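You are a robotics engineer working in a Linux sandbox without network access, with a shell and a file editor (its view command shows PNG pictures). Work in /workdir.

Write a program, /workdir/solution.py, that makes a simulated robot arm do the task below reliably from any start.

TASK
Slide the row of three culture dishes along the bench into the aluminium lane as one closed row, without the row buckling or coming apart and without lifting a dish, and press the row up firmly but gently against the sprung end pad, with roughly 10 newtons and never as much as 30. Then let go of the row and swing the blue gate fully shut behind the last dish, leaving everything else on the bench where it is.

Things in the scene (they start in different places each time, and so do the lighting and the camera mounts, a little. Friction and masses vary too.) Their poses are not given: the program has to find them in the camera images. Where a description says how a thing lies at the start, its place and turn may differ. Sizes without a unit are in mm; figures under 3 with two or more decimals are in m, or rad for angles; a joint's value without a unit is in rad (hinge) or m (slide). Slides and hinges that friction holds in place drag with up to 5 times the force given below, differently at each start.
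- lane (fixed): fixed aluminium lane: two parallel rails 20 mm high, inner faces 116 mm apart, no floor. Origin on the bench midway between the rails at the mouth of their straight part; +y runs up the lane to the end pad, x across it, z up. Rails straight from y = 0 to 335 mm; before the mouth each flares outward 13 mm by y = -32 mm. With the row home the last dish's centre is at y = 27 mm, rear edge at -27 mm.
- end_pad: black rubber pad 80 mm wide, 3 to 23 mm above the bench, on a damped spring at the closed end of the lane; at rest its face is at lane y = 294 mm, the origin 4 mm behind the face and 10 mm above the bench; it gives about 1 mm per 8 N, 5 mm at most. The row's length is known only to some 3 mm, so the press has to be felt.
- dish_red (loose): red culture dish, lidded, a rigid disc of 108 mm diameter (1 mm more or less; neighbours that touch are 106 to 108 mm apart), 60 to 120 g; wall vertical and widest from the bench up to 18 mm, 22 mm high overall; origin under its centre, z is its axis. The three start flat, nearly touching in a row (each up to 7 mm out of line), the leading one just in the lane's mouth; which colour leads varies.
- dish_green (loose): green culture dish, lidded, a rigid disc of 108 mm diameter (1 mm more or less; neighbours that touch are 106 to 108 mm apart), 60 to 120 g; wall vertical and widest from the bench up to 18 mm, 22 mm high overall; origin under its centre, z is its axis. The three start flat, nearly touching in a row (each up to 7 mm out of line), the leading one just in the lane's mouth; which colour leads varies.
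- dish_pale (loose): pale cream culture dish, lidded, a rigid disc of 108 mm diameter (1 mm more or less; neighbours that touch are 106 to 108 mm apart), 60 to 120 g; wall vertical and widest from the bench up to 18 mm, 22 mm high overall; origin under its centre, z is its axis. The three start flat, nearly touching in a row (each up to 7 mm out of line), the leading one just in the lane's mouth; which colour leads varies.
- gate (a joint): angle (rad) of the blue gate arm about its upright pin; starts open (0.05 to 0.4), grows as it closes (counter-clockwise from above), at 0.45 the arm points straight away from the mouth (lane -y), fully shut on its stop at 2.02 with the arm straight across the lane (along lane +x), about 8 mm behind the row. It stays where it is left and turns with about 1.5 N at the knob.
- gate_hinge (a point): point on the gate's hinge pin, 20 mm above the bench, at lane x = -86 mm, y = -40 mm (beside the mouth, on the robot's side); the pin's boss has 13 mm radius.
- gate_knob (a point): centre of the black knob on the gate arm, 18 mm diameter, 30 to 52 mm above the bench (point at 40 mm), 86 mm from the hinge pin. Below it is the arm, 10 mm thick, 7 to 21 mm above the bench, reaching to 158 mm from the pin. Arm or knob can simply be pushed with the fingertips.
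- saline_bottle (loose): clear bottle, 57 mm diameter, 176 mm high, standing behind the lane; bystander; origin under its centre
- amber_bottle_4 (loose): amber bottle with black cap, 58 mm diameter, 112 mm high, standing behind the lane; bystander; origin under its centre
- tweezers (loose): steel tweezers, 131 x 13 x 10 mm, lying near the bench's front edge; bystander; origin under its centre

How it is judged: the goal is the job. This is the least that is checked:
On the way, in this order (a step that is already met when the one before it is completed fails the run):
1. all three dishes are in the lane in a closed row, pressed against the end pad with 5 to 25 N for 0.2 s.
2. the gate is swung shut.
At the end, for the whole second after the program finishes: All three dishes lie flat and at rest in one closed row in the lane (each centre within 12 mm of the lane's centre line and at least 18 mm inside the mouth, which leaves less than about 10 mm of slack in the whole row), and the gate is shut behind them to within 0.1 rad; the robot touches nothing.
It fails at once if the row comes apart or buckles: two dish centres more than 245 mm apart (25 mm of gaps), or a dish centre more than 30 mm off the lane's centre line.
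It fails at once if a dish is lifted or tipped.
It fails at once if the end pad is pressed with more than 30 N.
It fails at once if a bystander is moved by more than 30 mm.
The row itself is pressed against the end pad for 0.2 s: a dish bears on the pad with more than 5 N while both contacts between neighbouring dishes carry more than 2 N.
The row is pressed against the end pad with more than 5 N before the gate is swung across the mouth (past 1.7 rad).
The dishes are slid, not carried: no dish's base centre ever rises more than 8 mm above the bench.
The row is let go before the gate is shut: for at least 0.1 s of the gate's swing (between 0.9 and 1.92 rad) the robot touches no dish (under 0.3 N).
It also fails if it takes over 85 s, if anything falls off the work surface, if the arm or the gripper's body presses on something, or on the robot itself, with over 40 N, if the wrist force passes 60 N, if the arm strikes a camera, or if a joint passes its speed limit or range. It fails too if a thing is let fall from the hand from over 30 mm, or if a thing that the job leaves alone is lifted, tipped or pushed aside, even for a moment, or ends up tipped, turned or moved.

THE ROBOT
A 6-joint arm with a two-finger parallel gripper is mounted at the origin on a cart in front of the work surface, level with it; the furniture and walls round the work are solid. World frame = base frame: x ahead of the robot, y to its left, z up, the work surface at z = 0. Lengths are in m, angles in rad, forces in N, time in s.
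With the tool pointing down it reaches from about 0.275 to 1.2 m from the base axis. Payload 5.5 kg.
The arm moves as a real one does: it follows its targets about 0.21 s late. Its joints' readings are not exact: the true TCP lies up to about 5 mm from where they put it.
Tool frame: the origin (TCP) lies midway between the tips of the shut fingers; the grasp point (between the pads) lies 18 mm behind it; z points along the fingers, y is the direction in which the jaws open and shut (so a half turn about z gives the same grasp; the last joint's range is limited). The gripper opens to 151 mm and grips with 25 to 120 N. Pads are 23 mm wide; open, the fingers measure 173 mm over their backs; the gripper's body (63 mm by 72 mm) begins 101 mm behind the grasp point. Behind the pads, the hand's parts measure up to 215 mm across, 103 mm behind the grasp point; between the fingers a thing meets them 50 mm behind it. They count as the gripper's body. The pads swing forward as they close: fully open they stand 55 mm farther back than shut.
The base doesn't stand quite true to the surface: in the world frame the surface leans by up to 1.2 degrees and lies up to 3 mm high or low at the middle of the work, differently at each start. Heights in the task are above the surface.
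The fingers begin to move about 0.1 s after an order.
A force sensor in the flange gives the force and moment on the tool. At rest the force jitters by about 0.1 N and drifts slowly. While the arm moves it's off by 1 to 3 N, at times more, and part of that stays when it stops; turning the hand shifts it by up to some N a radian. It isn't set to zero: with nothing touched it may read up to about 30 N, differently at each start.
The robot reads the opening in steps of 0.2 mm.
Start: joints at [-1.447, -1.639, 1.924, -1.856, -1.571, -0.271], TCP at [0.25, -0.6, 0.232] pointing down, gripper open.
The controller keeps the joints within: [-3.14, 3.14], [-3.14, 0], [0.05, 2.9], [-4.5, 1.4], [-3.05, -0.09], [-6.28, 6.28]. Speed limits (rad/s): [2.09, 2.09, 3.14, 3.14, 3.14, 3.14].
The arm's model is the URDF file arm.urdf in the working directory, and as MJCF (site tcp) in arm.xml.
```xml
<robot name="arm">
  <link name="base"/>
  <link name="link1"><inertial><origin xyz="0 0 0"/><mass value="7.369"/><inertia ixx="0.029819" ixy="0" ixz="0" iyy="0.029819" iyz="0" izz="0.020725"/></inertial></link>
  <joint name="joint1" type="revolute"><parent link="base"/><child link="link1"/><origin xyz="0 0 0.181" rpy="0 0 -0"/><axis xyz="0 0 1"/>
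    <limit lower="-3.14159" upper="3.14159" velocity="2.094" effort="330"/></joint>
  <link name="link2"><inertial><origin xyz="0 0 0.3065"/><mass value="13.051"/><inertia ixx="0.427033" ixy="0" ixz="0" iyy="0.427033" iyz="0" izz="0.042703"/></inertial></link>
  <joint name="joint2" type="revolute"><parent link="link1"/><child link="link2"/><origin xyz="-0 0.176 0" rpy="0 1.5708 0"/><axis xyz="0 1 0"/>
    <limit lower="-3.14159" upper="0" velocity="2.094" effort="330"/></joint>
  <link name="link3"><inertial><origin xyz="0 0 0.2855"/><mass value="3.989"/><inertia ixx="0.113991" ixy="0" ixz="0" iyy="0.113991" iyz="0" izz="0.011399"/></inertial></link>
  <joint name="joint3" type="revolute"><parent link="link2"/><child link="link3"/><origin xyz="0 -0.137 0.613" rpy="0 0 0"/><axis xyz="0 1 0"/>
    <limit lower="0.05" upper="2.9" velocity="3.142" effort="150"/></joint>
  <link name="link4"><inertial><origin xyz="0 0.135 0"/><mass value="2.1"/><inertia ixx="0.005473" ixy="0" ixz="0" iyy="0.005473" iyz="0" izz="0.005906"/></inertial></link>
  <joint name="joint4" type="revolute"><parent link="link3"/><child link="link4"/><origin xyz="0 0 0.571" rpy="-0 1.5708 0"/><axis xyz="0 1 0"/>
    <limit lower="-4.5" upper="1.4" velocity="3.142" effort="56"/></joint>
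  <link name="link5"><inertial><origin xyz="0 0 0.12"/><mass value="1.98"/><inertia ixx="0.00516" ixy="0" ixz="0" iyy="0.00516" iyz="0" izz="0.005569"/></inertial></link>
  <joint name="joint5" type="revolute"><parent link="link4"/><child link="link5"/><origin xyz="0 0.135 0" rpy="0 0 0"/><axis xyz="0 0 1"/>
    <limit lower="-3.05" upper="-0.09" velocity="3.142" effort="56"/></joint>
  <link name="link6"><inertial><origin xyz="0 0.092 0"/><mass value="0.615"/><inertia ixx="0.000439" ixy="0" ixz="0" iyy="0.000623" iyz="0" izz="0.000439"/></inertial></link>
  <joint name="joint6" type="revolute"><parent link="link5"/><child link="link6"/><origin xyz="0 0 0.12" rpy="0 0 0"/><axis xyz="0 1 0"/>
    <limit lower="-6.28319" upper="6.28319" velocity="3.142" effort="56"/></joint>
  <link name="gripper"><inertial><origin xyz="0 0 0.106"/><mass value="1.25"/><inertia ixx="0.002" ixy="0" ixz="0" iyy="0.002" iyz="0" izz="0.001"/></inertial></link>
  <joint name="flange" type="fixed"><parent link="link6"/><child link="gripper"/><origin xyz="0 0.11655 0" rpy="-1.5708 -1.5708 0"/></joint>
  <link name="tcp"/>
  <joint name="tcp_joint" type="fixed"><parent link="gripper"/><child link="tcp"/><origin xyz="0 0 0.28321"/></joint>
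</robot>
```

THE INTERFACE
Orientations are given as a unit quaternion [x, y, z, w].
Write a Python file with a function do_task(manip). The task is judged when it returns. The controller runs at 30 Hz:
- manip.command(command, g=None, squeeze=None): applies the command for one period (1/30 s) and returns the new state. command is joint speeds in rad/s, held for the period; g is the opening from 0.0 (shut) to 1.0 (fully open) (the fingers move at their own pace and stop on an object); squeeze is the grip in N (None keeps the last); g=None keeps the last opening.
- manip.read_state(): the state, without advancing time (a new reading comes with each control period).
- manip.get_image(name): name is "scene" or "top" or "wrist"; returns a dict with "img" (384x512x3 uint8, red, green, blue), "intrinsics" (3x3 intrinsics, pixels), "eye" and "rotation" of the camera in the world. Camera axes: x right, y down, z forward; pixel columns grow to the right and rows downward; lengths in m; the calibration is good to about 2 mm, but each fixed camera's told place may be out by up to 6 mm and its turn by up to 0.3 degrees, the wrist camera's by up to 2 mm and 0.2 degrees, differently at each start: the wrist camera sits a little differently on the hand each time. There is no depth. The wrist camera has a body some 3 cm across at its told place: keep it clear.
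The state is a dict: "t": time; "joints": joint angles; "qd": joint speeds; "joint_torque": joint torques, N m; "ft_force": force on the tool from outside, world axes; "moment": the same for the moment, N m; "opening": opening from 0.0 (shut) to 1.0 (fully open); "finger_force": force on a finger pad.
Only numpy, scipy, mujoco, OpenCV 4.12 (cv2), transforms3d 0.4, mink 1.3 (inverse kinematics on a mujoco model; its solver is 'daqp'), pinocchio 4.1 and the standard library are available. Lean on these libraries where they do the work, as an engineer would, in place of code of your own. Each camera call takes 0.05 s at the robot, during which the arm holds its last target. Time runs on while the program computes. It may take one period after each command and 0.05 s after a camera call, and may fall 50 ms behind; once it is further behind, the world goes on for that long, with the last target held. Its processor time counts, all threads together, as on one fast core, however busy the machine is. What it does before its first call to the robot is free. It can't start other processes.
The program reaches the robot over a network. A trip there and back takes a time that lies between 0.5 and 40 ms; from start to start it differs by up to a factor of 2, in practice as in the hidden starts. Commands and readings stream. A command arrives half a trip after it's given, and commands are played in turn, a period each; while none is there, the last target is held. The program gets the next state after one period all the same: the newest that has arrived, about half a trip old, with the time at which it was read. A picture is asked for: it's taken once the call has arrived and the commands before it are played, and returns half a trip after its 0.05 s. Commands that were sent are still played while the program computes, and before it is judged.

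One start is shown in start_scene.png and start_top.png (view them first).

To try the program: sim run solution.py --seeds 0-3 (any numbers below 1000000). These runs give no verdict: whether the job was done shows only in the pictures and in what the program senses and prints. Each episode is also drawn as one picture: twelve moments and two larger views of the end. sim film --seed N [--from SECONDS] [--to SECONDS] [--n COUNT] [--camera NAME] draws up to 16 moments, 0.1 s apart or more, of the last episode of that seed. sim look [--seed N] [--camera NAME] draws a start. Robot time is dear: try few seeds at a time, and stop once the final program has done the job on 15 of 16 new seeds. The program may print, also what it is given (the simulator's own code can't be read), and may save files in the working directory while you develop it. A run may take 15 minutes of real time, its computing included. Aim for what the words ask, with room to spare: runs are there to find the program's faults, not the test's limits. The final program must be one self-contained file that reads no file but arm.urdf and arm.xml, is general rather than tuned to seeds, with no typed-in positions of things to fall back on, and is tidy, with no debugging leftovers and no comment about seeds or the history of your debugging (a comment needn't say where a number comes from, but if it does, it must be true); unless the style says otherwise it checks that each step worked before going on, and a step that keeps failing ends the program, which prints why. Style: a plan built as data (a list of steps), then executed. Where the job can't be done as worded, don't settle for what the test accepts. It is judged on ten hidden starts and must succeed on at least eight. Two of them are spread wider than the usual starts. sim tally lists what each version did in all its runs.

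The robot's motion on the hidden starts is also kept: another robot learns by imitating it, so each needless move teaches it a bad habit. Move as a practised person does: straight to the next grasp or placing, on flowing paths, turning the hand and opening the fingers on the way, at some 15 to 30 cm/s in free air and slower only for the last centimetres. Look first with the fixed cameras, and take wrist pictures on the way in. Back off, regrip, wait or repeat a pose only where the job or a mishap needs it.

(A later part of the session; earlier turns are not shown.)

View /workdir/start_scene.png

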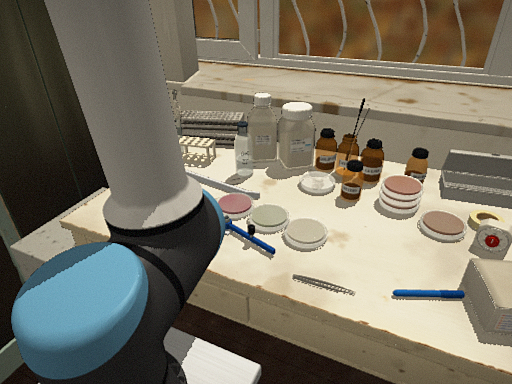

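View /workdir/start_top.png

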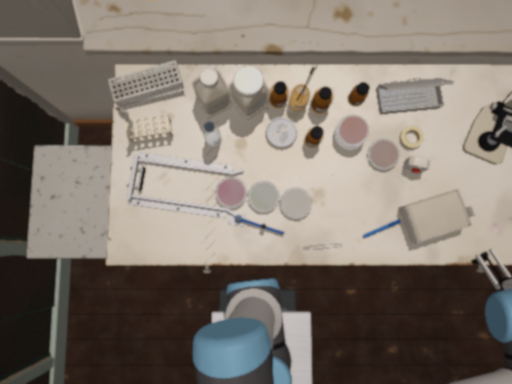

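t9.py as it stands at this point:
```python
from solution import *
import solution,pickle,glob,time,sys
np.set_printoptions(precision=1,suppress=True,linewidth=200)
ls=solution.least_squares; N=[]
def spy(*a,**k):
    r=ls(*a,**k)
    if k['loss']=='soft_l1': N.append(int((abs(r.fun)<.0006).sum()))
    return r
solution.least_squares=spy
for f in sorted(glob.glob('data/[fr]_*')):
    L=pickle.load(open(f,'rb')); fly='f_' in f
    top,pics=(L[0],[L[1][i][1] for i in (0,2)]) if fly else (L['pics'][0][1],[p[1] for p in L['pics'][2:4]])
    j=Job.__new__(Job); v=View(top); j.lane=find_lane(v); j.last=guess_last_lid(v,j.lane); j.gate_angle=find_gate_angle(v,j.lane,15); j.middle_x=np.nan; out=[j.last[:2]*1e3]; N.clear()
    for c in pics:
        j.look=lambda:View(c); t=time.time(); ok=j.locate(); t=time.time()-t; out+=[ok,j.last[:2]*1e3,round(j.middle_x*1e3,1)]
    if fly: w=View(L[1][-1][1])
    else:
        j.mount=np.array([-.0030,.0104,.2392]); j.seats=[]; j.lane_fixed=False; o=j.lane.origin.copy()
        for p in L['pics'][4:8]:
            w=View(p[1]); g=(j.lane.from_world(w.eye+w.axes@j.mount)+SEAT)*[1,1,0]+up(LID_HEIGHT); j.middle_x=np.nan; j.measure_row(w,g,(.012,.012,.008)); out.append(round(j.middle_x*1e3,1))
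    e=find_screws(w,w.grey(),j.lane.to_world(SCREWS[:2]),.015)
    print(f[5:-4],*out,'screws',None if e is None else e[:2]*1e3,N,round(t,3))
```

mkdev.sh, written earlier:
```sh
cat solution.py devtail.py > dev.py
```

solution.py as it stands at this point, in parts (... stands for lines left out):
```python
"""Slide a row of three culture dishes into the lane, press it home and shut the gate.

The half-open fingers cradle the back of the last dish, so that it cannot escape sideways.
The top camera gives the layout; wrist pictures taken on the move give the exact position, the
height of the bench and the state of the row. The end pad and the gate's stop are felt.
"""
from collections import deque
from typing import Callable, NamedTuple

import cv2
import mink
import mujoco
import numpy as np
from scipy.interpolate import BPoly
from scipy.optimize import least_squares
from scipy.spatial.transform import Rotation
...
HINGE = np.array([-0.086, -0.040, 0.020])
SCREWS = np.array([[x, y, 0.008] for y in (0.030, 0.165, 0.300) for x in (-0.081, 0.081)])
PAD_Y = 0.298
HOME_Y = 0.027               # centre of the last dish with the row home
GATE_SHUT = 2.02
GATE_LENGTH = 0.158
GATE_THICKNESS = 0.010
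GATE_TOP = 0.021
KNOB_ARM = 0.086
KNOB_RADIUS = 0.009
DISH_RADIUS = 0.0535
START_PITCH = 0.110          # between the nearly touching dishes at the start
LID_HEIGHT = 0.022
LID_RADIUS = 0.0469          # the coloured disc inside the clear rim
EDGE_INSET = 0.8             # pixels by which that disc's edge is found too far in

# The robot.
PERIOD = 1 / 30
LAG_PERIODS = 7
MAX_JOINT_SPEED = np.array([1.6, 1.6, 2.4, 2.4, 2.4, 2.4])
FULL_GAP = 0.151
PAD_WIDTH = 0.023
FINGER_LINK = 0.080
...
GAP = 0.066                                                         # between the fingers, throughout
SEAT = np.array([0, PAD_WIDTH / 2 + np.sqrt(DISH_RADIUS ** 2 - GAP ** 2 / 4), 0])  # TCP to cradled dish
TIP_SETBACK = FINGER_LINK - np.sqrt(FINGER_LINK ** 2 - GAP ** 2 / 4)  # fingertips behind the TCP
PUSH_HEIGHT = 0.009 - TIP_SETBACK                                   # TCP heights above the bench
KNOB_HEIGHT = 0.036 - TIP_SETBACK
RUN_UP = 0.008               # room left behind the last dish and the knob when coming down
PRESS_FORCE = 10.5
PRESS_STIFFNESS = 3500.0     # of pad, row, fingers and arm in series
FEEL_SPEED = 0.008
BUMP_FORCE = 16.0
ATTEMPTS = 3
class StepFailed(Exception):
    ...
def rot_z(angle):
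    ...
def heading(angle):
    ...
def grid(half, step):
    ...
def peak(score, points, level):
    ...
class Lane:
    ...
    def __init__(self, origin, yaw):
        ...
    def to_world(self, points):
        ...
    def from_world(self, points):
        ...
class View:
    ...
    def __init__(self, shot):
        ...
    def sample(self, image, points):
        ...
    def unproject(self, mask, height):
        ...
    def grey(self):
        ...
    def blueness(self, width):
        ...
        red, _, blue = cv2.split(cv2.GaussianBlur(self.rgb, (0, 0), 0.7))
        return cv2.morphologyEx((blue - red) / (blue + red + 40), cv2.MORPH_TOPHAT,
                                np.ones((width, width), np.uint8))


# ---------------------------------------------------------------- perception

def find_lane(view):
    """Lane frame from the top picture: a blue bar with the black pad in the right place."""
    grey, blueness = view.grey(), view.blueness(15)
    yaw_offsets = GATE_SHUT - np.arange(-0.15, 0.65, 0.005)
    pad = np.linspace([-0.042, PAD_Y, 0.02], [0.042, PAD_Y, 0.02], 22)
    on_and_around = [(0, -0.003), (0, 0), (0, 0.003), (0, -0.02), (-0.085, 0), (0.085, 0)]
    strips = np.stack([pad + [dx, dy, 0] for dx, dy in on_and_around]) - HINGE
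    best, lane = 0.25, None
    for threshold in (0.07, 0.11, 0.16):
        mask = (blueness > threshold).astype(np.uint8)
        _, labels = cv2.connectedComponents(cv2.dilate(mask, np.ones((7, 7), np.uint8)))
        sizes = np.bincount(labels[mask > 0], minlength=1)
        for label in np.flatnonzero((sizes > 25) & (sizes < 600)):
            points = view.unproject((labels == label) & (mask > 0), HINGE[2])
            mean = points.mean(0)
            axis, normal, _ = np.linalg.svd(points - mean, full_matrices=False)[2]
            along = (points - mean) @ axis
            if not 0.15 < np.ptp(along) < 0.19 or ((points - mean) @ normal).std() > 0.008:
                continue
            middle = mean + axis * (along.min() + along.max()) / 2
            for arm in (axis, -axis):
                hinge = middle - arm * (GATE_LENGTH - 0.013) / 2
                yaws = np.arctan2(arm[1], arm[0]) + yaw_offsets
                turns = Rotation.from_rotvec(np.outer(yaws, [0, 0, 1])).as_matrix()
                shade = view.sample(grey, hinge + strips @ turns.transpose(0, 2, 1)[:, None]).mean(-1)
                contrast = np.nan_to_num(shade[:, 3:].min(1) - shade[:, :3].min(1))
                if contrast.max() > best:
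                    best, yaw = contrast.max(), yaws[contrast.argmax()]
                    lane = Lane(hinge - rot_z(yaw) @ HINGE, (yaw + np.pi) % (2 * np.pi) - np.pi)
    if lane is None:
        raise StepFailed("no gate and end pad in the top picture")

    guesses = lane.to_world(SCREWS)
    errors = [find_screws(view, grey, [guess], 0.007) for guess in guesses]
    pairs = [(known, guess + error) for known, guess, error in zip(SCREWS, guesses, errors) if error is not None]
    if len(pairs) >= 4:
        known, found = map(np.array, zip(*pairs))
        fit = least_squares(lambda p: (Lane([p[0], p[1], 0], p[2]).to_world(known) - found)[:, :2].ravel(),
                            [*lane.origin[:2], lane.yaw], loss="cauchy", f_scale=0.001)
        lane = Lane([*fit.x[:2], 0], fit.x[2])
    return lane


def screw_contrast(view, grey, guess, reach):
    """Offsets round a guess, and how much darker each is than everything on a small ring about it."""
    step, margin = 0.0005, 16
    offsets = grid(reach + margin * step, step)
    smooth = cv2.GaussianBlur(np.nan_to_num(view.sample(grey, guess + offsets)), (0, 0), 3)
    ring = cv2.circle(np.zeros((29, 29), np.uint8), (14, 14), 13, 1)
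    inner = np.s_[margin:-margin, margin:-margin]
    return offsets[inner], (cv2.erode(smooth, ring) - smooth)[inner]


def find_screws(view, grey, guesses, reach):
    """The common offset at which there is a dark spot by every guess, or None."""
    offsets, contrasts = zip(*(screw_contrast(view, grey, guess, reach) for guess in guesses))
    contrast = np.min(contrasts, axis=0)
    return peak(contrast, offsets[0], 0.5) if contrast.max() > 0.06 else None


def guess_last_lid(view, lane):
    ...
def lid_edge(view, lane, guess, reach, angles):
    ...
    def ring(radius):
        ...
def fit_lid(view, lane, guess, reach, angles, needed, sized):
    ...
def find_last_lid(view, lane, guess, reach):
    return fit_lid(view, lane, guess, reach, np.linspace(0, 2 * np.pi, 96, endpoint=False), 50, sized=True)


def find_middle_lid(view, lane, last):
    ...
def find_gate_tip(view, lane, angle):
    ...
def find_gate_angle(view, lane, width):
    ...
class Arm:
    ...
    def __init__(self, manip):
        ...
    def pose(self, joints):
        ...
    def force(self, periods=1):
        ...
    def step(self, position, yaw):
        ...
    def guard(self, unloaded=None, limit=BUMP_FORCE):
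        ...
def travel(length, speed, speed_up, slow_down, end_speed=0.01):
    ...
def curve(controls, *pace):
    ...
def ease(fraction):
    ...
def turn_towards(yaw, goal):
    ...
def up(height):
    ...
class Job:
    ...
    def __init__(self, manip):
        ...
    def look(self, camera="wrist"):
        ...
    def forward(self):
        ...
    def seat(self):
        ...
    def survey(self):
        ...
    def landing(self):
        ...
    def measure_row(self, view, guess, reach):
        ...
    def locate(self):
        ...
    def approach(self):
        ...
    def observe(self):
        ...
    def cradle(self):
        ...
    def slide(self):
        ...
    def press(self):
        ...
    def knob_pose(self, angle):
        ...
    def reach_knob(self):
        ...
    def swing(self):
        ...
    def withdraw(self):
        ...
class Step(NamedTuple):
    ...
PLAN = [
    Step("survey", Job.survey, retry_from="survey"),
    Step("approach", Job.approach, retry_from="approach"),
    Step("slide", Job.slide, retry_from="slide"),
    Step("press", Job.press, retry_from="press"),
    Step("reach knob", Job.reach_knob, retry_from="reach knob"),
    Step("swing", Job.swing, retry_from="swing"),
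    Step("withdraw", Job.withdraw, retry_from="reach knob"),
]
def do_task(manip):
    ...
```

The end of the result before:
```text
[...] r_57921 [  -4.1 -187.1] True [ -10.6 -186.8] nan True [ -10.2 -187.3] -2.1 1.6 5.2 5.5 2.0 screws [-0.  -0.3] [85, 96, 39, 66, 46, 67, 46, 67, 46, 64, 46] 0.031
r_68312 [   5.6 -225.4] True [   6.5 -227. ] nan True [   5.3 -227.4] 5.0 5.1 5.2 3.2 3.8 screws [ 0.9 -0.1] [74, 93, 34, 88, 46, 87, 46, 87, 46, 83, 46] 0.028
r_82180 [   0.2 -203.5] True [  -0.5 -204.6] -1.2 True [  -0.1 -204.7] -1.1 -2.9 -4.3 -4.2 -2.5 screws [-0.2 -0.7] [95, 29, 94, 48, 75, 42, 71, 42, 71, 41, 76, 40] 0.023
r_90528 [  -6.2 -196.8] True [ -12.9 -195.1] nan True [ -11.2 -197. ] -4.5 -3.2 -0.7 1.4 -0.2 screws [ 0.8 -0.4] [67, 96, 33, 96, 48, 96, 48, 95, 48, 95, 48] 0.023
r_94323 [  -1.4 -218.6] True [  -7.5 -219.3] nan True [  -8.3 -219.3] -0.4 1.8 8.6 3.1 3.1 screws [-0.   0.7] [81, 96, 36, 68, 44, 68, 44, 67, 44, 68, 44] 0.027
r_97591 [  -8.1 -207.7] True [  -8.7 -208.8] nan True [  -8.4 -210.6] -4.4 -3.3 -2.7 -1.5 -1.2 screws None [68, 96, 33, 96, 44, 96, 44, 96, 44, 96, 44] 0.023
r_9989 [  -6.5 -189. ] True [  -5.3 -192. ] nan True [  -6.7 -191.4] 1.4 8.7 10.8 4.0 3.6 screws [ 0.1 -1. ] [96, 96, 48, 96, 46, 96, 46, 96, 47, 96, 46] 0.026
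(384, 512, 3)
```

```bash
cd /workdir; cat > t10.py <<'E'
from solution import *
import pickle,sys
O=[]
for h,i in ((52730,4),(52730,7),(57921,5),(94323,5),(82180,6),(29969,4)):
    L=pickle.load(open(f'data/r_{h}.pkl','rb')); lane=Lane(L['o'],L['yaw']); w=View(L['pics'][i][1])
    g=(lane.from_world(w.eye+w.axes@np.array([-.0030,.0104,.2392]))+SEAT)*[1,1,0]+up(LID_HEIGHT)
    lid=find_last_lid(w,lane,g,(.012,.012)); c,p=lid_edge(w,lane,g,(.012,.012),np.linspace(0,2*np.pi,96,endpoint=False)); print(len(p),lid-g)
    a=w.sample(w.rgb,lane.to_world(g+grid(.06,.0002)));a=np.ascontiguousarray(np.clip((a-a[300,300].mean())*3+128,0,255)[...,::-1]).astype('u1')
    for q in p: cv2.circle(a,tuple(((q-g)[:2]/.0002+300).astype(int).tolist()),2,(0,0,255),-1)
    O.append(a)
cv2.imwrite('m.png',np.vstack([np.hstack(O[:3]),np.hstack(O[3:])]))
E
python t10.py; mkdir -p looks; time (for s in $(seq 100 159); do p=$(sim look --seed $s --camera top | awk '{print $2}'); mv $p looks/$s.png; done)
```

View /workdir/m.png

```text
76 [ 1.80304925e-05  1.80631962e-03 -3.10484954e-03]
74 [ 6.91744386e-05  1.96009123e-03 -1.01427840e-03]
69 [ 0.00130016  0.00050442 -0.00155376]
68 [-0.00123157  0.0013622   0.00143474]
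72 [-0.00264083  0.00194436 -0.00287528]
88 [-0.0001011  -0.00017171  0.00147313]

real	2m40.289s
user	0m1.959s
sys	0m0.466s
```

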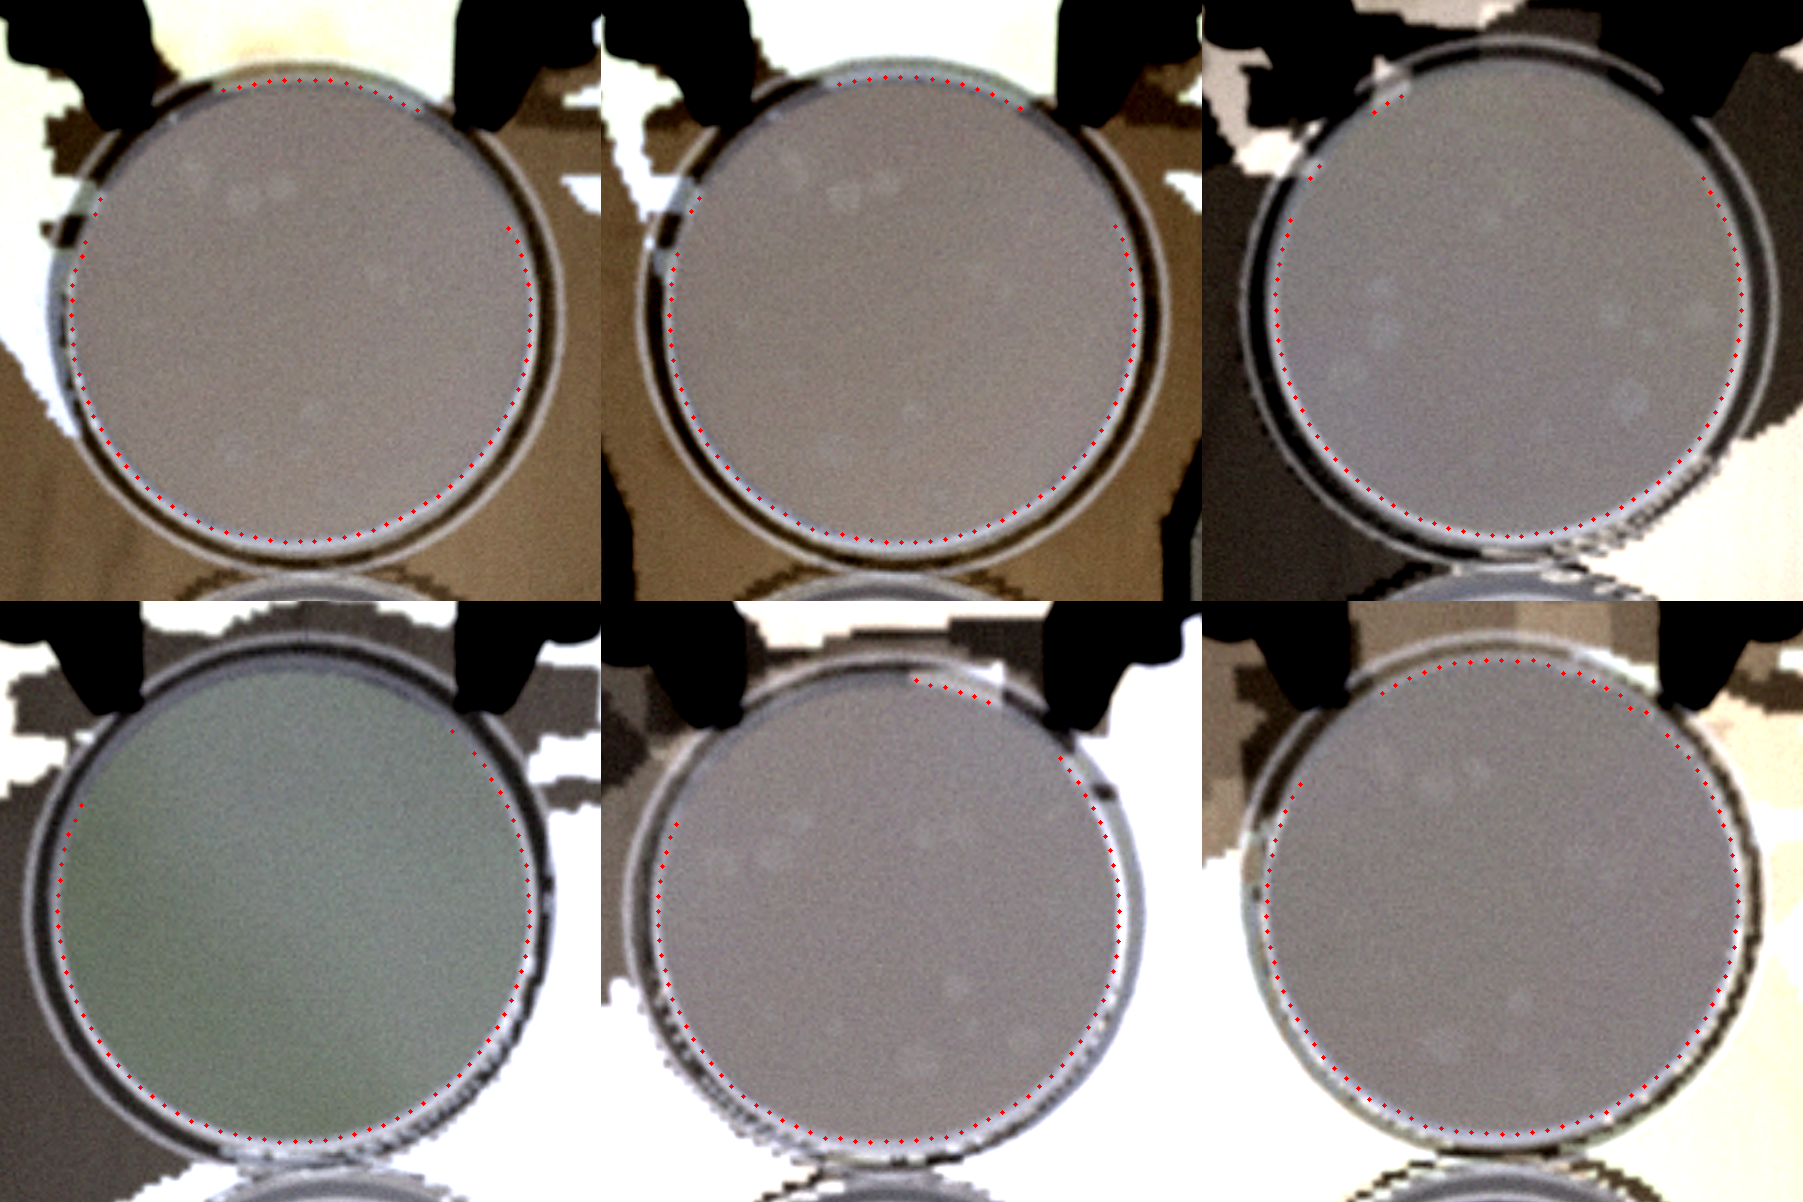

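```bash
cd /workdir; sed -i 's/endpoint=False), 50, sized/endpoint=False), 45, sized/' solution.py; cat > t11.py <<'E'
from solution import *
import pickle,glob,time
O=[]
for f in sorted(glob.glob('looks/*.png')):
    v=View(dict(img=cv2.imread(f)[...,::-1].copy(),intrinsics=[[452.6,0,250.7],[0,452.6,184.3],[0,0,1]],eye=[.35,.047,1.5],rotation=[.706,-.707,.046,-.047]))
    try:
        t=time.time();lane=find_lane(v); g=guess_last_lid(v,lane); a=find_gate_angle(v,lane,15);t=time.time()-t
    except StepFailed as e: print(f,e); continue
    n=sum(find_screws(v,v.grey(),[s],.004) is not None for s in lane.to_world(SCREWS))
    if n<6 or not .03<a<.42: print(f,n,a,t)
    Y,X=np.meshgrid(np.arange(.36,-.3,-.002)[:330],np.arange(-.17,.11,.002)[:140])
    im=np.ascontiguousarray(v.sample(v.rgb,lane.to_world(np.stack([X,Y,X*0+.02],-1)))[...,::-1]).astype('u1'); px=lambda d:(int((.36-d[1])/.002),int((d[0]+.17)/.002))
    cv2.circle(im,px(g),23,(0,160,0),1)
    for p in [*SCREWS,HINGE,HINGE+GATE_LENGTH*heading(a-GATE_SHUT)]: cv2.circle(im,px(p),5,(0,0,255),1)
    cv2.putText(im,f[6:9],(2,12),0,.4,(0,0,0)); O.append(im)
O+=[O[0]*0]*(-len(O)%5)
cv2.imwrite('m.png',np.vstack([np.hstack(O[i:i+5]) for i in range(0,len(O),5)]))
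E
python t11.py
```

View /workdir/m.png

```text
looks/123.png 4 0.3585415894316179 0.049802303314208984
looks/131.png 5 0.08464921960290385 0.05420112609863281
looks/132.png 5 0.39131611929095256 0.04537606239318848
looks/135.png 2 0.3133574881701584 0.04002189636230469
looks/146.png 3 0.2522768205188923 0.04543948173522949
```

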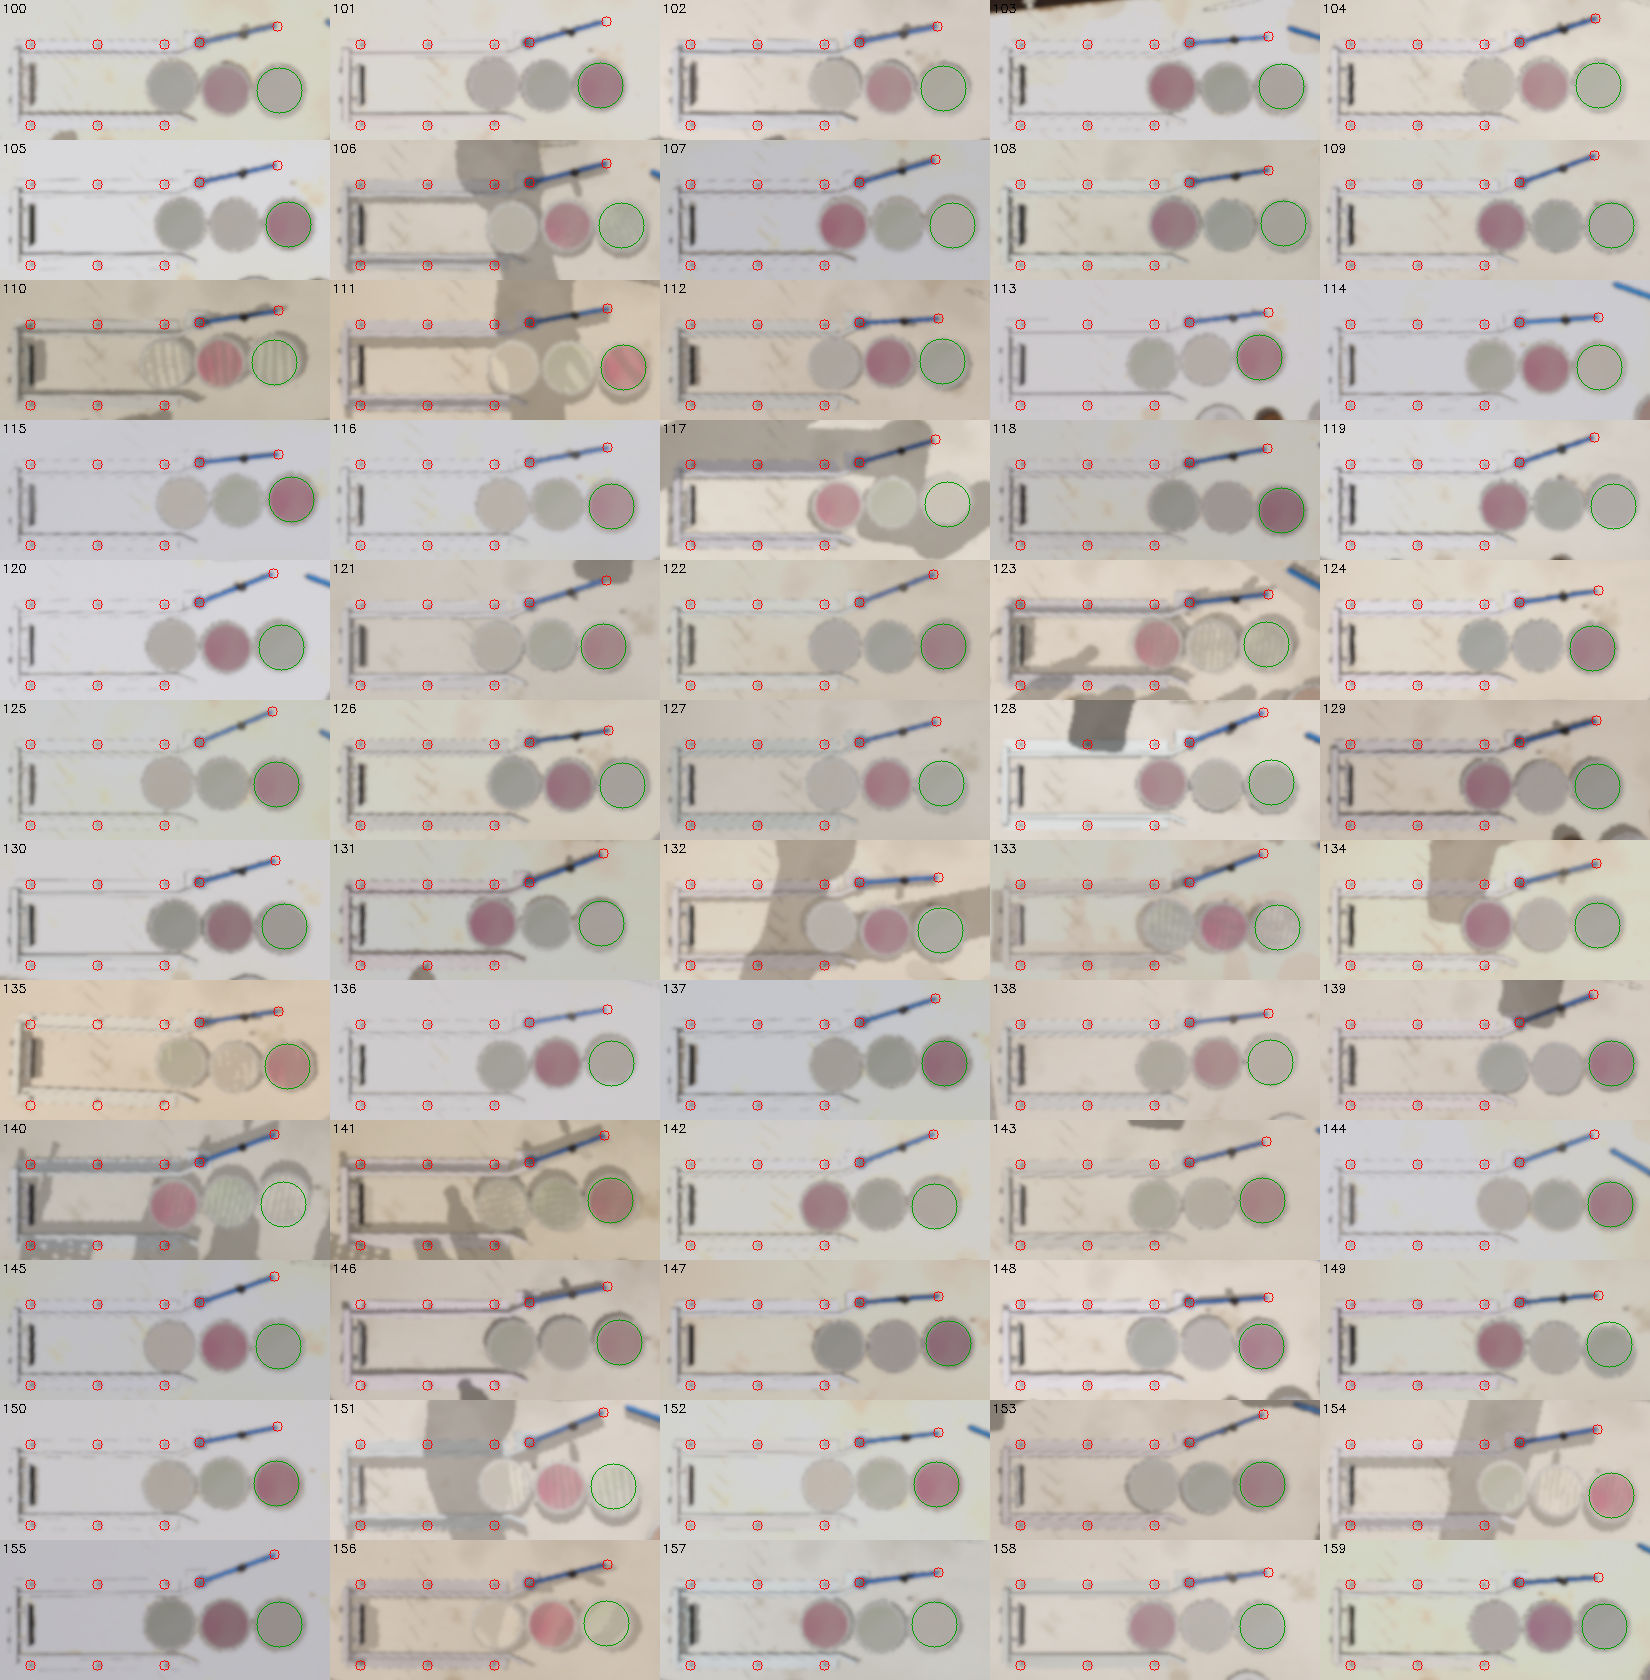

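```bash
cd /workdir; python - <<'E'
s=open('solution.py').read()
def rep(a,b):
    global s
    assert s.count(a)==1,a
    s=s.replace(a,b)
def between(a,b,new):
    global s
    i=s.index(a); j=s.index(b,i); s=s[:i]+new+s[j:]
between("def find_lane","def screw_contrast",'''def blue_bars(view):
    """Middle and direction of each thin blue thing as long as the gate, which its knob may cut in two."""
    blueness = view.blueness(15)
    for threshold in (0.07, 0.11, 0.16):
        mask = (blueness > threshold).astype(np.uint8)
        labels = cv2.connectedComponents(mask)[1][mask > 0]
        pixels, sizes = view.unproject(mask, HINGE[2]), np.bincount(labels)
        pieces = [pixels[labels == label] for label in np.flatnonzero((sizes > 12) & (sizes < 600))]
        for first, second in combinations_with_replacement(pieces, 2):
            if np.linalg.norm(first[0] - second[0]) > GATE_LENGTH:
                continue
            points = np.r_[first, second]
            mean = points.mean(0)
            axis, normal, _ = np.linalg.svd(points - mean, full_matrices=False)[2]
            along, across = (points - mean) @ axis, (points - mean) @ normal
            if 0.15 < np.ptp(along) < 0.19 and across.std() < 0.008:
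                yield mean + axis * (along.min() + along.max()) / 2, axis


def find_lane(view):
    """Lane frame from the top picture: a blue bar with the black pad in the right place."""
    grey = view.grey()
    pad = np.linspace([-0.042, PAD_Y, 0.02], [0.042, PAD_Y, 0.02], 22)
    on_and_around = [(0, -0.003), (0, 0), (0, 0.003), (0, -0.025), (-0.085, 0), (0.085, 0)]
    strips = np.stack([pad + [dx, dy, 0] for dx, dy in on_and_around]) - HINGE
    best, lane = 0.12, None
    for middle, axis in blue_bars(view):
        for arm in (axis, -axis):
            hinge = middle - arm * (GATE_LENGTH - BOSS_RADIUS) / 2
            yaws = np.arctan2(arm[1], arm[0]) + GATE_SHUT - np.arange(-0.15, 0.65, 0.005)
            turns = Rotation.from_rotvec(np.outer(yaws, [0, 0, 1])).as_matrix()
            shade = view.sample(grey, hinge + strips @ turns.transpose(0, 2, 1)[:, None]).mean(-1)
            contrast = np.nan_to_num(shade[:, 3:].min(1) - shade[:, :3].min(1))
            if contrast.max() > best:
                best, yaw = contrast.max(), yaws[contrast.argmax()]
                lane = Lane(hinge - rot_z(yaw) @ HINGE, yaw)
    if lane is None:
        raise StepFailed("no gate and end pad in the top picture")
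    lane = align_to_screws(view, grey, lane, SCREWS.reshape(3, 2, 3), 0.015)
    return align_to_screws(view, grey, lane, SCREWS.reshape(6, 1, 3), 0.005)


def align_to_screws(view, grey, lane, groups, reach):
    """The lane frame refitted to the screws on its rails, each group of which is sought as a whole."""
    errors = [find_screws(view, grey, lane.to_world(group), reach) for group in groups]
    seen = [(group, lane.to_world(group) + error) for group, error in zip(groups, errors) if error is not None]
    if len(seen) <= len(groups) / 2:
        return lane
    known, found = map(np.concatenate, zip(*seen))
    fit = least_squares(lambda p: (Lane([p[0], p[1], 0], p[2]).to_world(known) - found)[:, :2].ravel(),
                        [*lane.origin[:2], lane.yaw], loss="cauchy", f_scale=0.001)
    return Lane([*fit.x[:2], 0], fit.x[2])


''')
rep("from typing","from itertools import combinations_with_replacement\nfrom typing")
rep("KNOB_ARM = ","BOSS_RADIUS = 0.013\nKNOB_ARM = ")
open('solution.py','w').write(s)
E
sed 's/^    lane = align_to_screws(view, grey, lane, SCREWS.reshape(3/    print(round(float(best),2),end=" ")\n&/' solution.py > sol_dbg.py; sed 's/from solution/from sol_dbg/' t11.py > t12.py; python t12.py; echo; python t9.py | awk -F'screws' '{print $2}' | cut -c1-14 | xargs
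```

```text
0.48 0.55 0.6 0.71 0.74 0.93 0.74 0.7 0.88 0.81 0.73 0.78 0.92 0.54 0.59 0.42 0.49 0.34 looks/117.png 3 0.20692002173237087 0.04889678955078125
0.68 0.71 0.52 0.64 0.52 0.58 looks/123.png 4 0.3586624419359092 0.05300450325012207
0.73 0.49 0.79 0.64 0.67 0.6 0.71 0.61 looks/131.png 5 0.09983475859728812 0.052536725997924805
0.65 looks/132.png 5 0.3913777429078389 0.04871726036071777
0.41 0.74 0.49 0.6 0.93 0.57 0.62 0.8 0.7 0.63 0.46 looks/143.png 3 0.23297345452307658 0.040244340896606445
0.46 0.77 0.56 looks/146.png 3 0.2522768205188923 0.043968915939331055
0.95 0.61 0.93 0.87 0.39 0.6 0.46 0.62 0.87 0.61 0.82 0.47 0.63 
[-0.1 -0.7] [ [ 0.7 -0.8] [ [ 0. -1.] [96 [ 1.7 -1. ] [ [ 0.6 -0.6] [ [-0. 0.2] [ [ 1.5 -0.4] [ [ 0.2 -1.5] [ [-0.1 -2.2] [ [ 0.5 -0.6] [ [-0.3 -0.5] [ [ 3.2 -1. ] [ [ 1.4 -0.6] [ None [96, 96, [-0. -0.3] [ [ 0.9 -0.1] [ [-0.2 -0.7] [ [ 0.8 -0.4] [ [-0. 0.7] [ None [68, 96, [ 0.1 -1. ] [
```

```bash
cd /workdir; python - <<'E'
s=open('solution.py').read()
def between(a,b,new):
    global s
    i=s.index(a); j=s.index(b,i); s=s[:i]+new+s[j:]
between("    lane = align_to_screws(view, grey, lane, SCREWS.reshape(3","def find_screws",'''    return align_to_screws(view, grey, lane)


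def align_to_screws(view, grey, lane):
    """The lane frame, shifted and turned about the hinge to put the rails' screws on dark spots."""
    shifts, turns = grid(0.006, SCREW_STEP).reshape(-1, 3), np.linspace(-0.045, 0.045, 61)
    hinge, reach, total = lane.to_world(HINGE), 0.025, 0
    for screw in lane.to_world(SCREWS):
        _, contrast = screw_contrast(view, grey, screw, reach)
        moves = shifts + turns[:, None, None] * np.cross([0, 0, 1], screw - hinge)
        cells = np.rint((moves + reach) / SCREW_STEP).astype(int)
        total += np.clip(contrast, 0, 0.3)[cells[..., 1], cells[..., 0]]
    if total.max() < 0.3:
        return lane
    turn, shift = np.unravel_index(total.argmax(), total.shape)
    yaw = lane.yaw + turns[turn]
    return Lane(hinge + shifts[shift] - rot_z(yaw) @ HINGE, yaw)


def screw_contrast(view, grey, guess, reach):
    """Offsets round a guess, and how much darker each is than everything on a small ring about it."""
    margin = 16
    offsets = grid(reach + margin * SCREW_STEP, SCREW_STEP)
    smooth = cv2.GaussianBlur(np.nan_to_num(view.sample(grey, guess + offsets)), (0, 0), 3)
    ring = cv2.circle(np.zeros((29, 29), np.uint8), (14, 14), 13, 1)
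    inner = np.s_[margin:-margin, margin:-margin]
    return offsets[inner], (cv2.erode(smooth, ring) - smooth)[inner]


''')
s=s.replace("EDGE_INSET = 0.8             # pixels by which that disc's edge is found too far in\n","\n# Perception.\nEDGE_INSET = 0.8             # pixels by which a lid's edge is found too far in\nSCREW_STEP = 0.0005          # resolution of the search for screws\n")
s=s.replace("best, lane = 0.12, None","best, lane = 0.15, None")
open('solution.py','w').write(s)
E
python t11.py;  python t9.py | awk -F'screws' '{print $2}' | cut -c1-14 | xargs
```

View /workdir/m.png

```text
looks/123.png 4 0.34658560219642826 0.056987762451171875
looks/131.png 5 0.10329921549419789 0.06501483917236328
looks/132.png 5 0.3967193824375114 0.05567598342895508
looks/146.png 3 0.269330104733313 0.054592132568359375
[ 0. -0.8] [ [ 1.3 -0.7] [ [ 0.2 -1. ] [ [ 0.7 -1.2] [ [ 0.7 -0.6] [ [-0.1 0.1] [ [ 1.7 -0.4] [ [ 0.1 -1.5] [ [ 0.2 -2.2] [ [-0.2 -0.5] [ [1.8 0.5] [64 [ 2.3 -1.3] [ [ 0.8 -0.5] [ None [96, 96, [-0.2 -0.3] [ [ 1.5 -0.3] [ [-0.5 -0.6] [ [ 0.7 -0.5] [ [-0.4 0.7] [ None [68, 96, [ 0.2 -1. ] [
```

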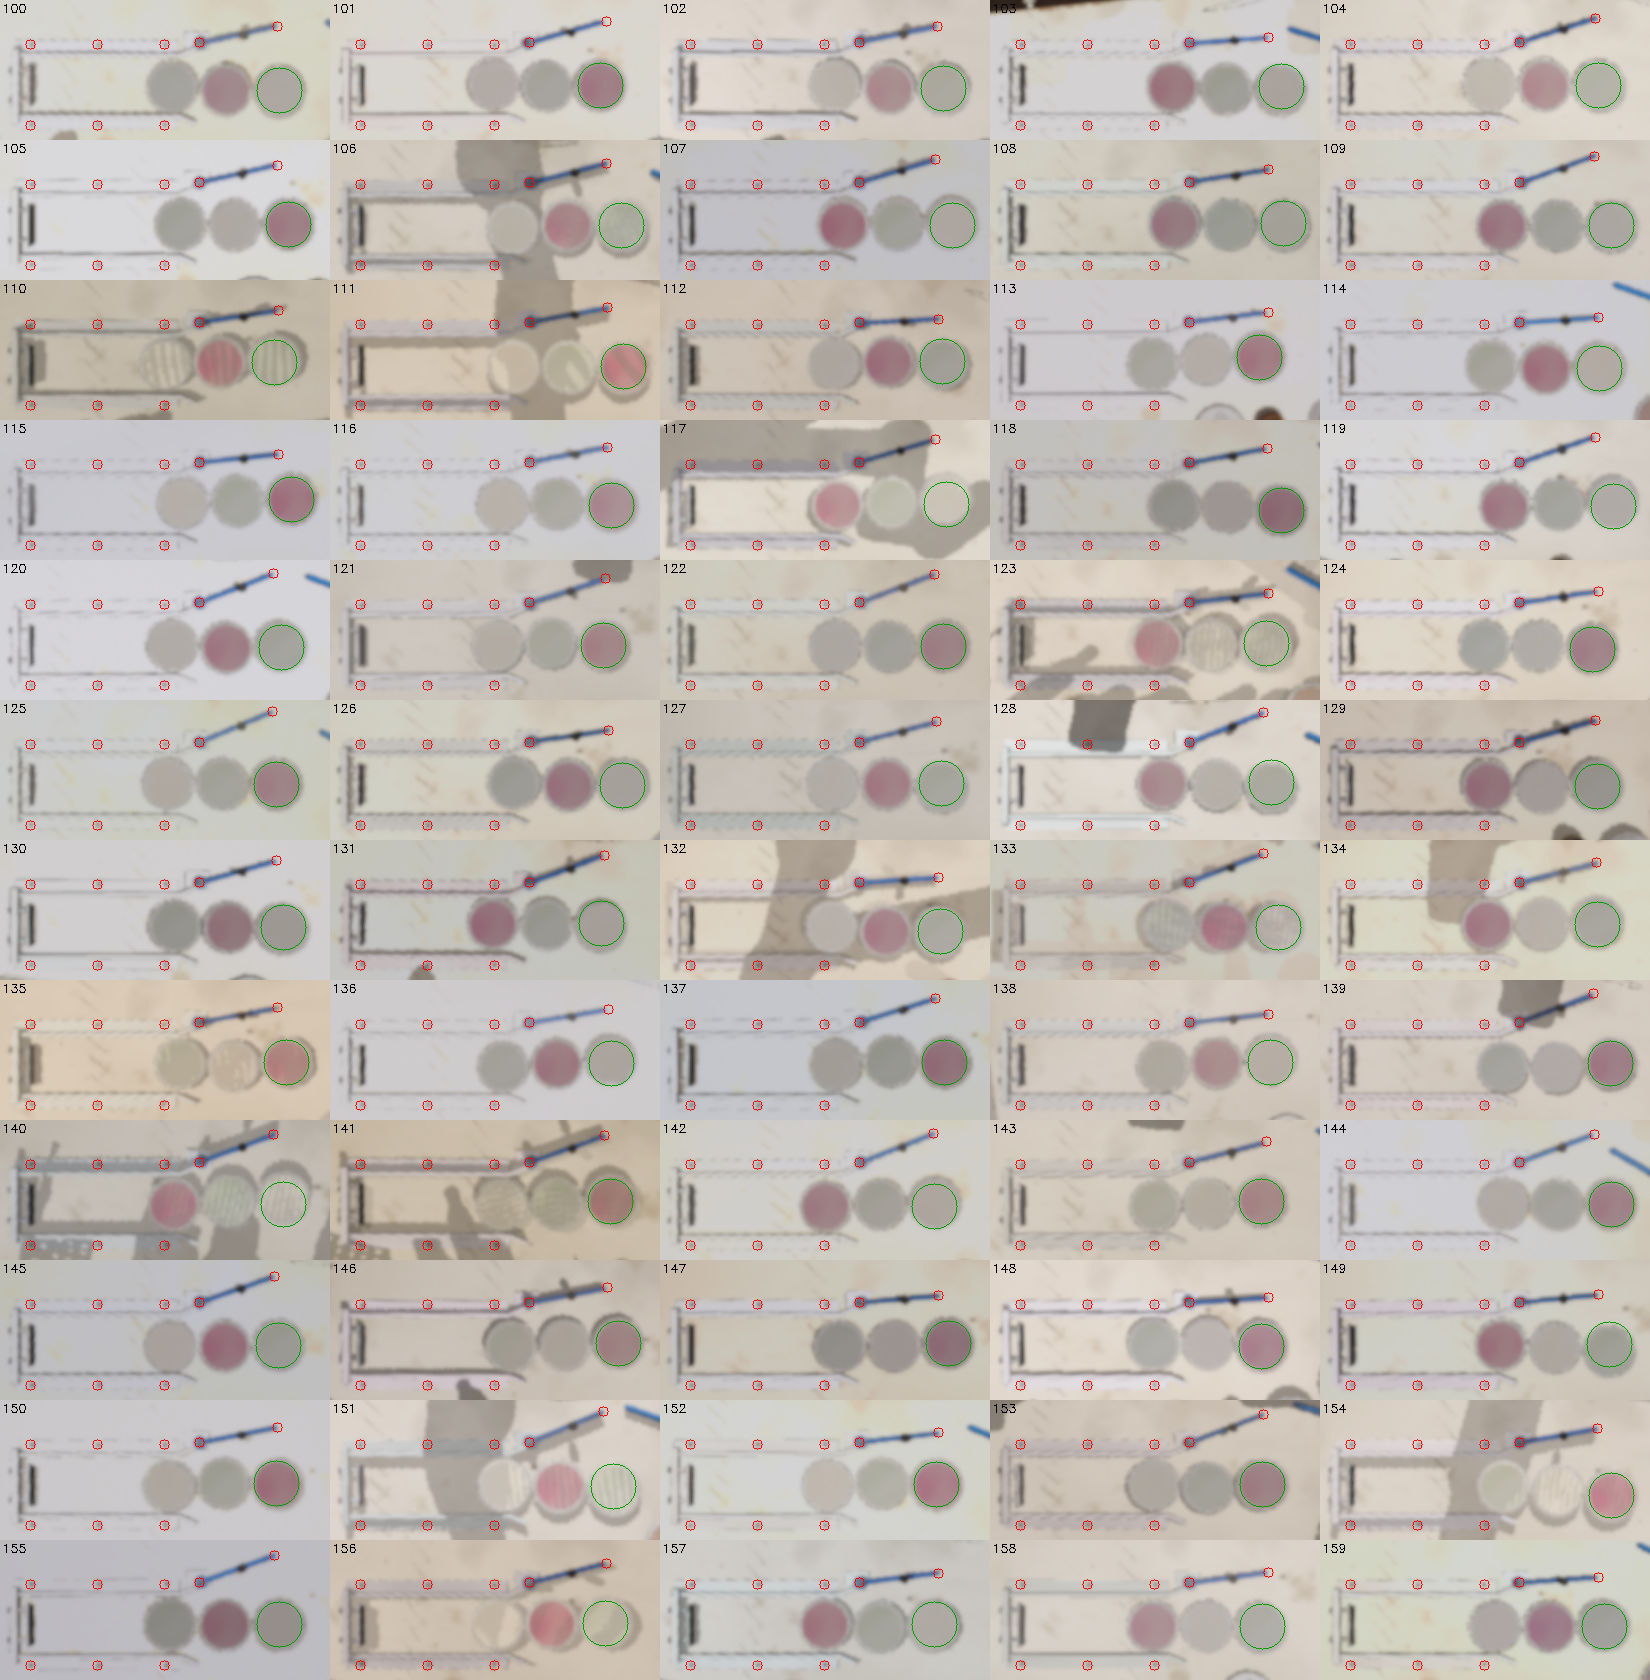

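```bash
cd /workdir; sh mkdev.sh; for s in 25 117 123 140 151 154; do sim run dev.py --seeds $s; done | grep -vE "drawn|^1 run|printed|reach knob|swing"
```

```text
seed 25: ran (15.14 s)
  peaks (forces smoothed over 0.04 s; joint_speed as a share of its limit): {'wrist_N': 13.89, 'joint_speed': 0.56}
    The row is pressed home and the gate is shut.
    31411
    survey t=0.00 o [575.1, 42.4, 0.0] gate 0.347 tcp [-290.9, -658.6, 232.0] mid -5.1 last [-5.1, -219.2] yaw -0.053
    approach t=2.93 o [580.1, 43.2, 0.6] gate 0.347 tcp [1.1, -282.4, 1.8] mid -2.5 last [1.1, -220.8] yaw -0.053
        obs n=1 cr [-3.6, -193.3] mid -7.0 seat [-2.5, -0.4, -0.2] o [580.1, 43.2, 0.6] False
        obs n=2 cr [-10.2, -168.6] mid -11.6 seat [-2.4, -0.4, -0.1] o [580.1, 43.2, 0.6] False
        obs n=3 cr [-2.4, -85.4] mid -0.7 seat [-2.4, -0.4, -0.3] o [580.1, 43.2, 0.3] False
        obs n=4 cr [-1.8, -13.5] mid -1.8 seat [-2.4, -0.4, -0.8] o [581.9, 42.9, -0.5] True
    slide t=7.38 o [581.9, 42.9, -0.5] gate 0.347 tcp [2.4, -30.0, 1.9]
        obs n=5 cr [0.4, 32.1] mid -4.5 seat [-2.3, -0.9, -0.8] o [581.5, 43.5, -1.0] True
    press t=9.24 o [583.9, 43.8, -1.0] gate 0.347 tcp [0.4, -21.5, 2.4]
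    withdraw t=13.79 o [583.9, 43.8, -1.0] gate 2.005 tcp [-1.0, -24.7, 98.9]
seed 117: ran (14.57 s)
  peaks (forces smoothed over 0.04 s; joint_speed as a share of its limit): {'wrist_N': 11.89, 'joint_speed': 0.59}
    The row is pressed home and the gate is shut.
    69762
    survey t=0.00 o [529.5, 36.6, 0.0] gate 0.161 tcp [-251.0, -648.4, 232.0] mid 0.2 last [0.2, -215.9] yaw -0.044
    approach t=2.87 o [537.8, 33.3, -5.1] gate 0.161 tcp [-12.7, -277.7, 1.9] mid -4.4 last [-12.7, -216.0] yaw -0.044
        obs n=1 cr [-6.7, -188.9] mid -1.8 seat [-0.3, 0.8, 0.7] o [537.8, 33.3, -4.3] False
        obs n=2 cr [-2.8, -163.4] mid 0.9 seat [-0.3, 0.9, 0.7] o [537.8, 33.3, -3.9] False
        obs n=3 cr [-0.3, -85.7] mid 3.5 seat [-0.3, 0.8, 0.8] o [537.8, 33.3, -3.0] False
        obs n=4 cr [-0.1, -14.2] mid 3.6 seat [-0.3, 0.8, 0.9] o [537.9, 33.8, -2.1] True
    slide t=7.13 o [537.9, 33.8, -2.1] gate 0.161 tcp [0.3, -31.3, 1.9]
        obs n=5 cr [-0.7, 30.0] mid 3.7 seat [-0.3, 0.3, 0.8] o [538.6, 34.1, -1.1] True
    press t=8.73 o [538.8, 33.2, -1.1] gate 0.161 tcp [-0.7, -23.6, 0.9]
    withdraw t=13.22 o [538.8, 33.2, -1.1] gate 2.012 tcp [-0.4, -26.5, 98.9]
seed 123: ran (14.24 s)
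  peaks (forces smoothed over 0.04 s; joint_speed as a share of its limit): {'wrist_N': 12.0, 'joint_speed': 0.66}
    The row is pressed home and the gate is shut.
    33249
    survey t=0.00 o [574.3, -110.6, -0.0] gate 0.349 tcp [-275.3, -518.6, 232.0] mid -2.2 last [-2.2, -192.9] yaw -0.097
    approach t=2.67 o [570.7, -117.6, -1.1] gate 0.349 tcp [3.6, -255.1, 1.9] mid 2.5 last [3.6, -193.5] yaw -0.097
        obs n=1 cr [3.7, -166.5] mid 2.9 seat [-1.8, 0.6, -0.3] o [570.7, -117.6, -1.2] False
        obs n=2 cr [2.3, -140.6] mid 4.4 seat [-1.8, 0.6, -0.0] o [570.7, -117.6, -1.0] False
        obs n=3 cr [-1.8, -84.8] mid 6.6 seat [-1.9, 0.5, 0.2] o [570.7, -117.6, -0.6] False
        obs n=4 cr [-2.8, -12.4] mid 6.6 seat [-1.9, 0.4, 0.3] o [573.4, -118.6, -0.2] True
    slide t=6.50 o [573.4, -118.6, -0.2] gate 0.349 tcp [1.8, -31.1, 1.9]
        obs n=5 cr [0.0, 32.2] mid 3.7 seat [-2.1, -0.1, 0.2] o [573.3, -118.6, 0.3] True
    press t=8.40 o [575.1, -119.3, 0.3] gate 0.349 tcp [0.0, -21.4, 1.4]
    withdraw t=12.89 o [575.1, -119.3, 0.3] gate 2.020 tcp [-0.8, -25.2, 98.9]
seed 140: ran (14.77 s)
  peaks (forces smoothed over 0.04 s; joint_speed as a share of its limit): {'wrist_N': 10.32, 'joint_speed': 0.49}
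    The row is pressed home and the gate is shut.
    27572
    survey t=0.00 o [557.9, 120.8, 0.0] gate 0.092 tcp [-250.5, -742.7, 232.0] mid 0.2 last [0.2, -204.1] yaw -0.078
    approach t=3.13 o [564.2, 120.6, 0.3] gate 0.092 tcp [-13.3, -266.7, 1.9] mid -5.8 last [-13.4, -205.1] yaw -0.078
        obs n=0 cr [-8.8, -177.5] mid -5.8 seat 0 o [564.2, 120.6, 0.3] False
        obs n=0 cr [-7.3, -151.6] mid -5.8 seat 0 o [564.2, 120.6, 0.3] False
        obs n=0 cr [-0.0, -85.0] mid -5.8 seat 0 o [564.2, 120.6, 0.3] False
        obs n=0 cr [-0.5, -12.8] mid -5.8 seat 0 o [564.6, 120.2, 0.3] True
    slide t=7.20 o [564.6, 120.2, 0.3] gate 0.092 tcp [-0.0, -30.6, 1.9]
        obs n=1 cr [0.1, 29.7] mid -5.8 seat [-0.8, 0.8, -4.8] o [564.5, 120.2, -4.4] True
    press t=8.73 o [564.5, 120.2, -4.4] gate 0.092 tcp [0.1, -23.9, 6.6]
    withdraw t=13.43 o [564.5, 120.2, -4.4] gate 2.005 tcp [-0.7, -25.5, 98.9]
seed 151: ran (14.57 s)
  peaks (forces smoothed over 0.04 s; joint_speed as a share of its limit): {'wrist_N': 14.03, 'joint_speed': 0.7}
    The row is pressed home and the gate is shut.
    34563
    survey t=0.00 o [533.4, -95.0, 0.0] gate 0.057 tcp [-314.1, -486.5, 232.0] mid 2.2 last [2.2, -206.7] yaw 0.062
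    approach t=2.67 o [538.6, -97.1, 1.6] gate 0.057 tcp [6.8, -271.1, 1.9] mid 1.4 last [6.8, -209.5] yaw 0.062
        obs n=1 cr [2.3, -181.9] mid -1.8 seat [-2.5, -0.1, -1.1] o [538.6, -97.1, 0.6] False
        obs n=2 cr [-2.4, -156.6] mid -2.0 seat [-2.5, -0.1, -0.9] o [538.6, -97.1, 0.2] False
        obs n=3 cr [-2.5, -85.5] mid 3.4 seat [-2.6, -0.1, -0.8] o [538.6, -97.1, -0.5] False
        obs n=4 cr [-0.5, -11.8] mid 3.6 seat [-2.6, -0.1, -0.8] o [539.2, -99.1, -1.1] True
    slide t=6.81 o [539.2, -99.1, -1.1] gate 0.057 tcp [2.5, -30.4, 1.9]
        obs n=5 cr [0.3, 30.7] mid 3.5 seat [-2.5, -0.6, -0.8] o [538.9, -98.8, -1.4] True
    press t=8.44 o [541.4, -98.5, -1.4] gate 0.057 tcp [0.3, -22.9, 2.2]
    withdraw t=13.22 o [541.4, -98.5, -1.4] gate 2.002 tcp [-0.9, -24.9, 98.9]
seed 154: ran (4.2 s)
  peaks (forces smoothed over 0.04 s; joint_speed as a share of its limit): {'wrist_N': 1.55, 'joint_speed': 0.56}
    Step 'slide' failed: the row is buckling.
    Step 'slide' failed: the row is buckling.
    Step 'slide' failed: the row is buckling.
    Giving up.
    24639
    survey t=0.00 o [542.7, 50.0, 0.0] gate 0.283 tcp [-233.3, -673.6, 232.0] mid 20.7 last [20.7, -222.5] yaw -0.090
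    approach t=2.90 o [550.0, 48.1, -4.3] gate 0.283 tcp [23.4, -288.2, 1.9] mid 37.8 last [23.5, -226.6] yaw -0.090
    slide t=2.90 o [550.0, 48.1, -4.3] gate 0.283 tcp [23.4, -288.2, 1.9]
    slide t=2.90 o [550.0, 48.1, -4.3] gate 0.283 tcp [23.4, -288.2, 1.9]
    slide t=2.90 o [550.0, 48.1, -4.3] gate 0.283 tcp [23.4, -288.2, 1.9]
```

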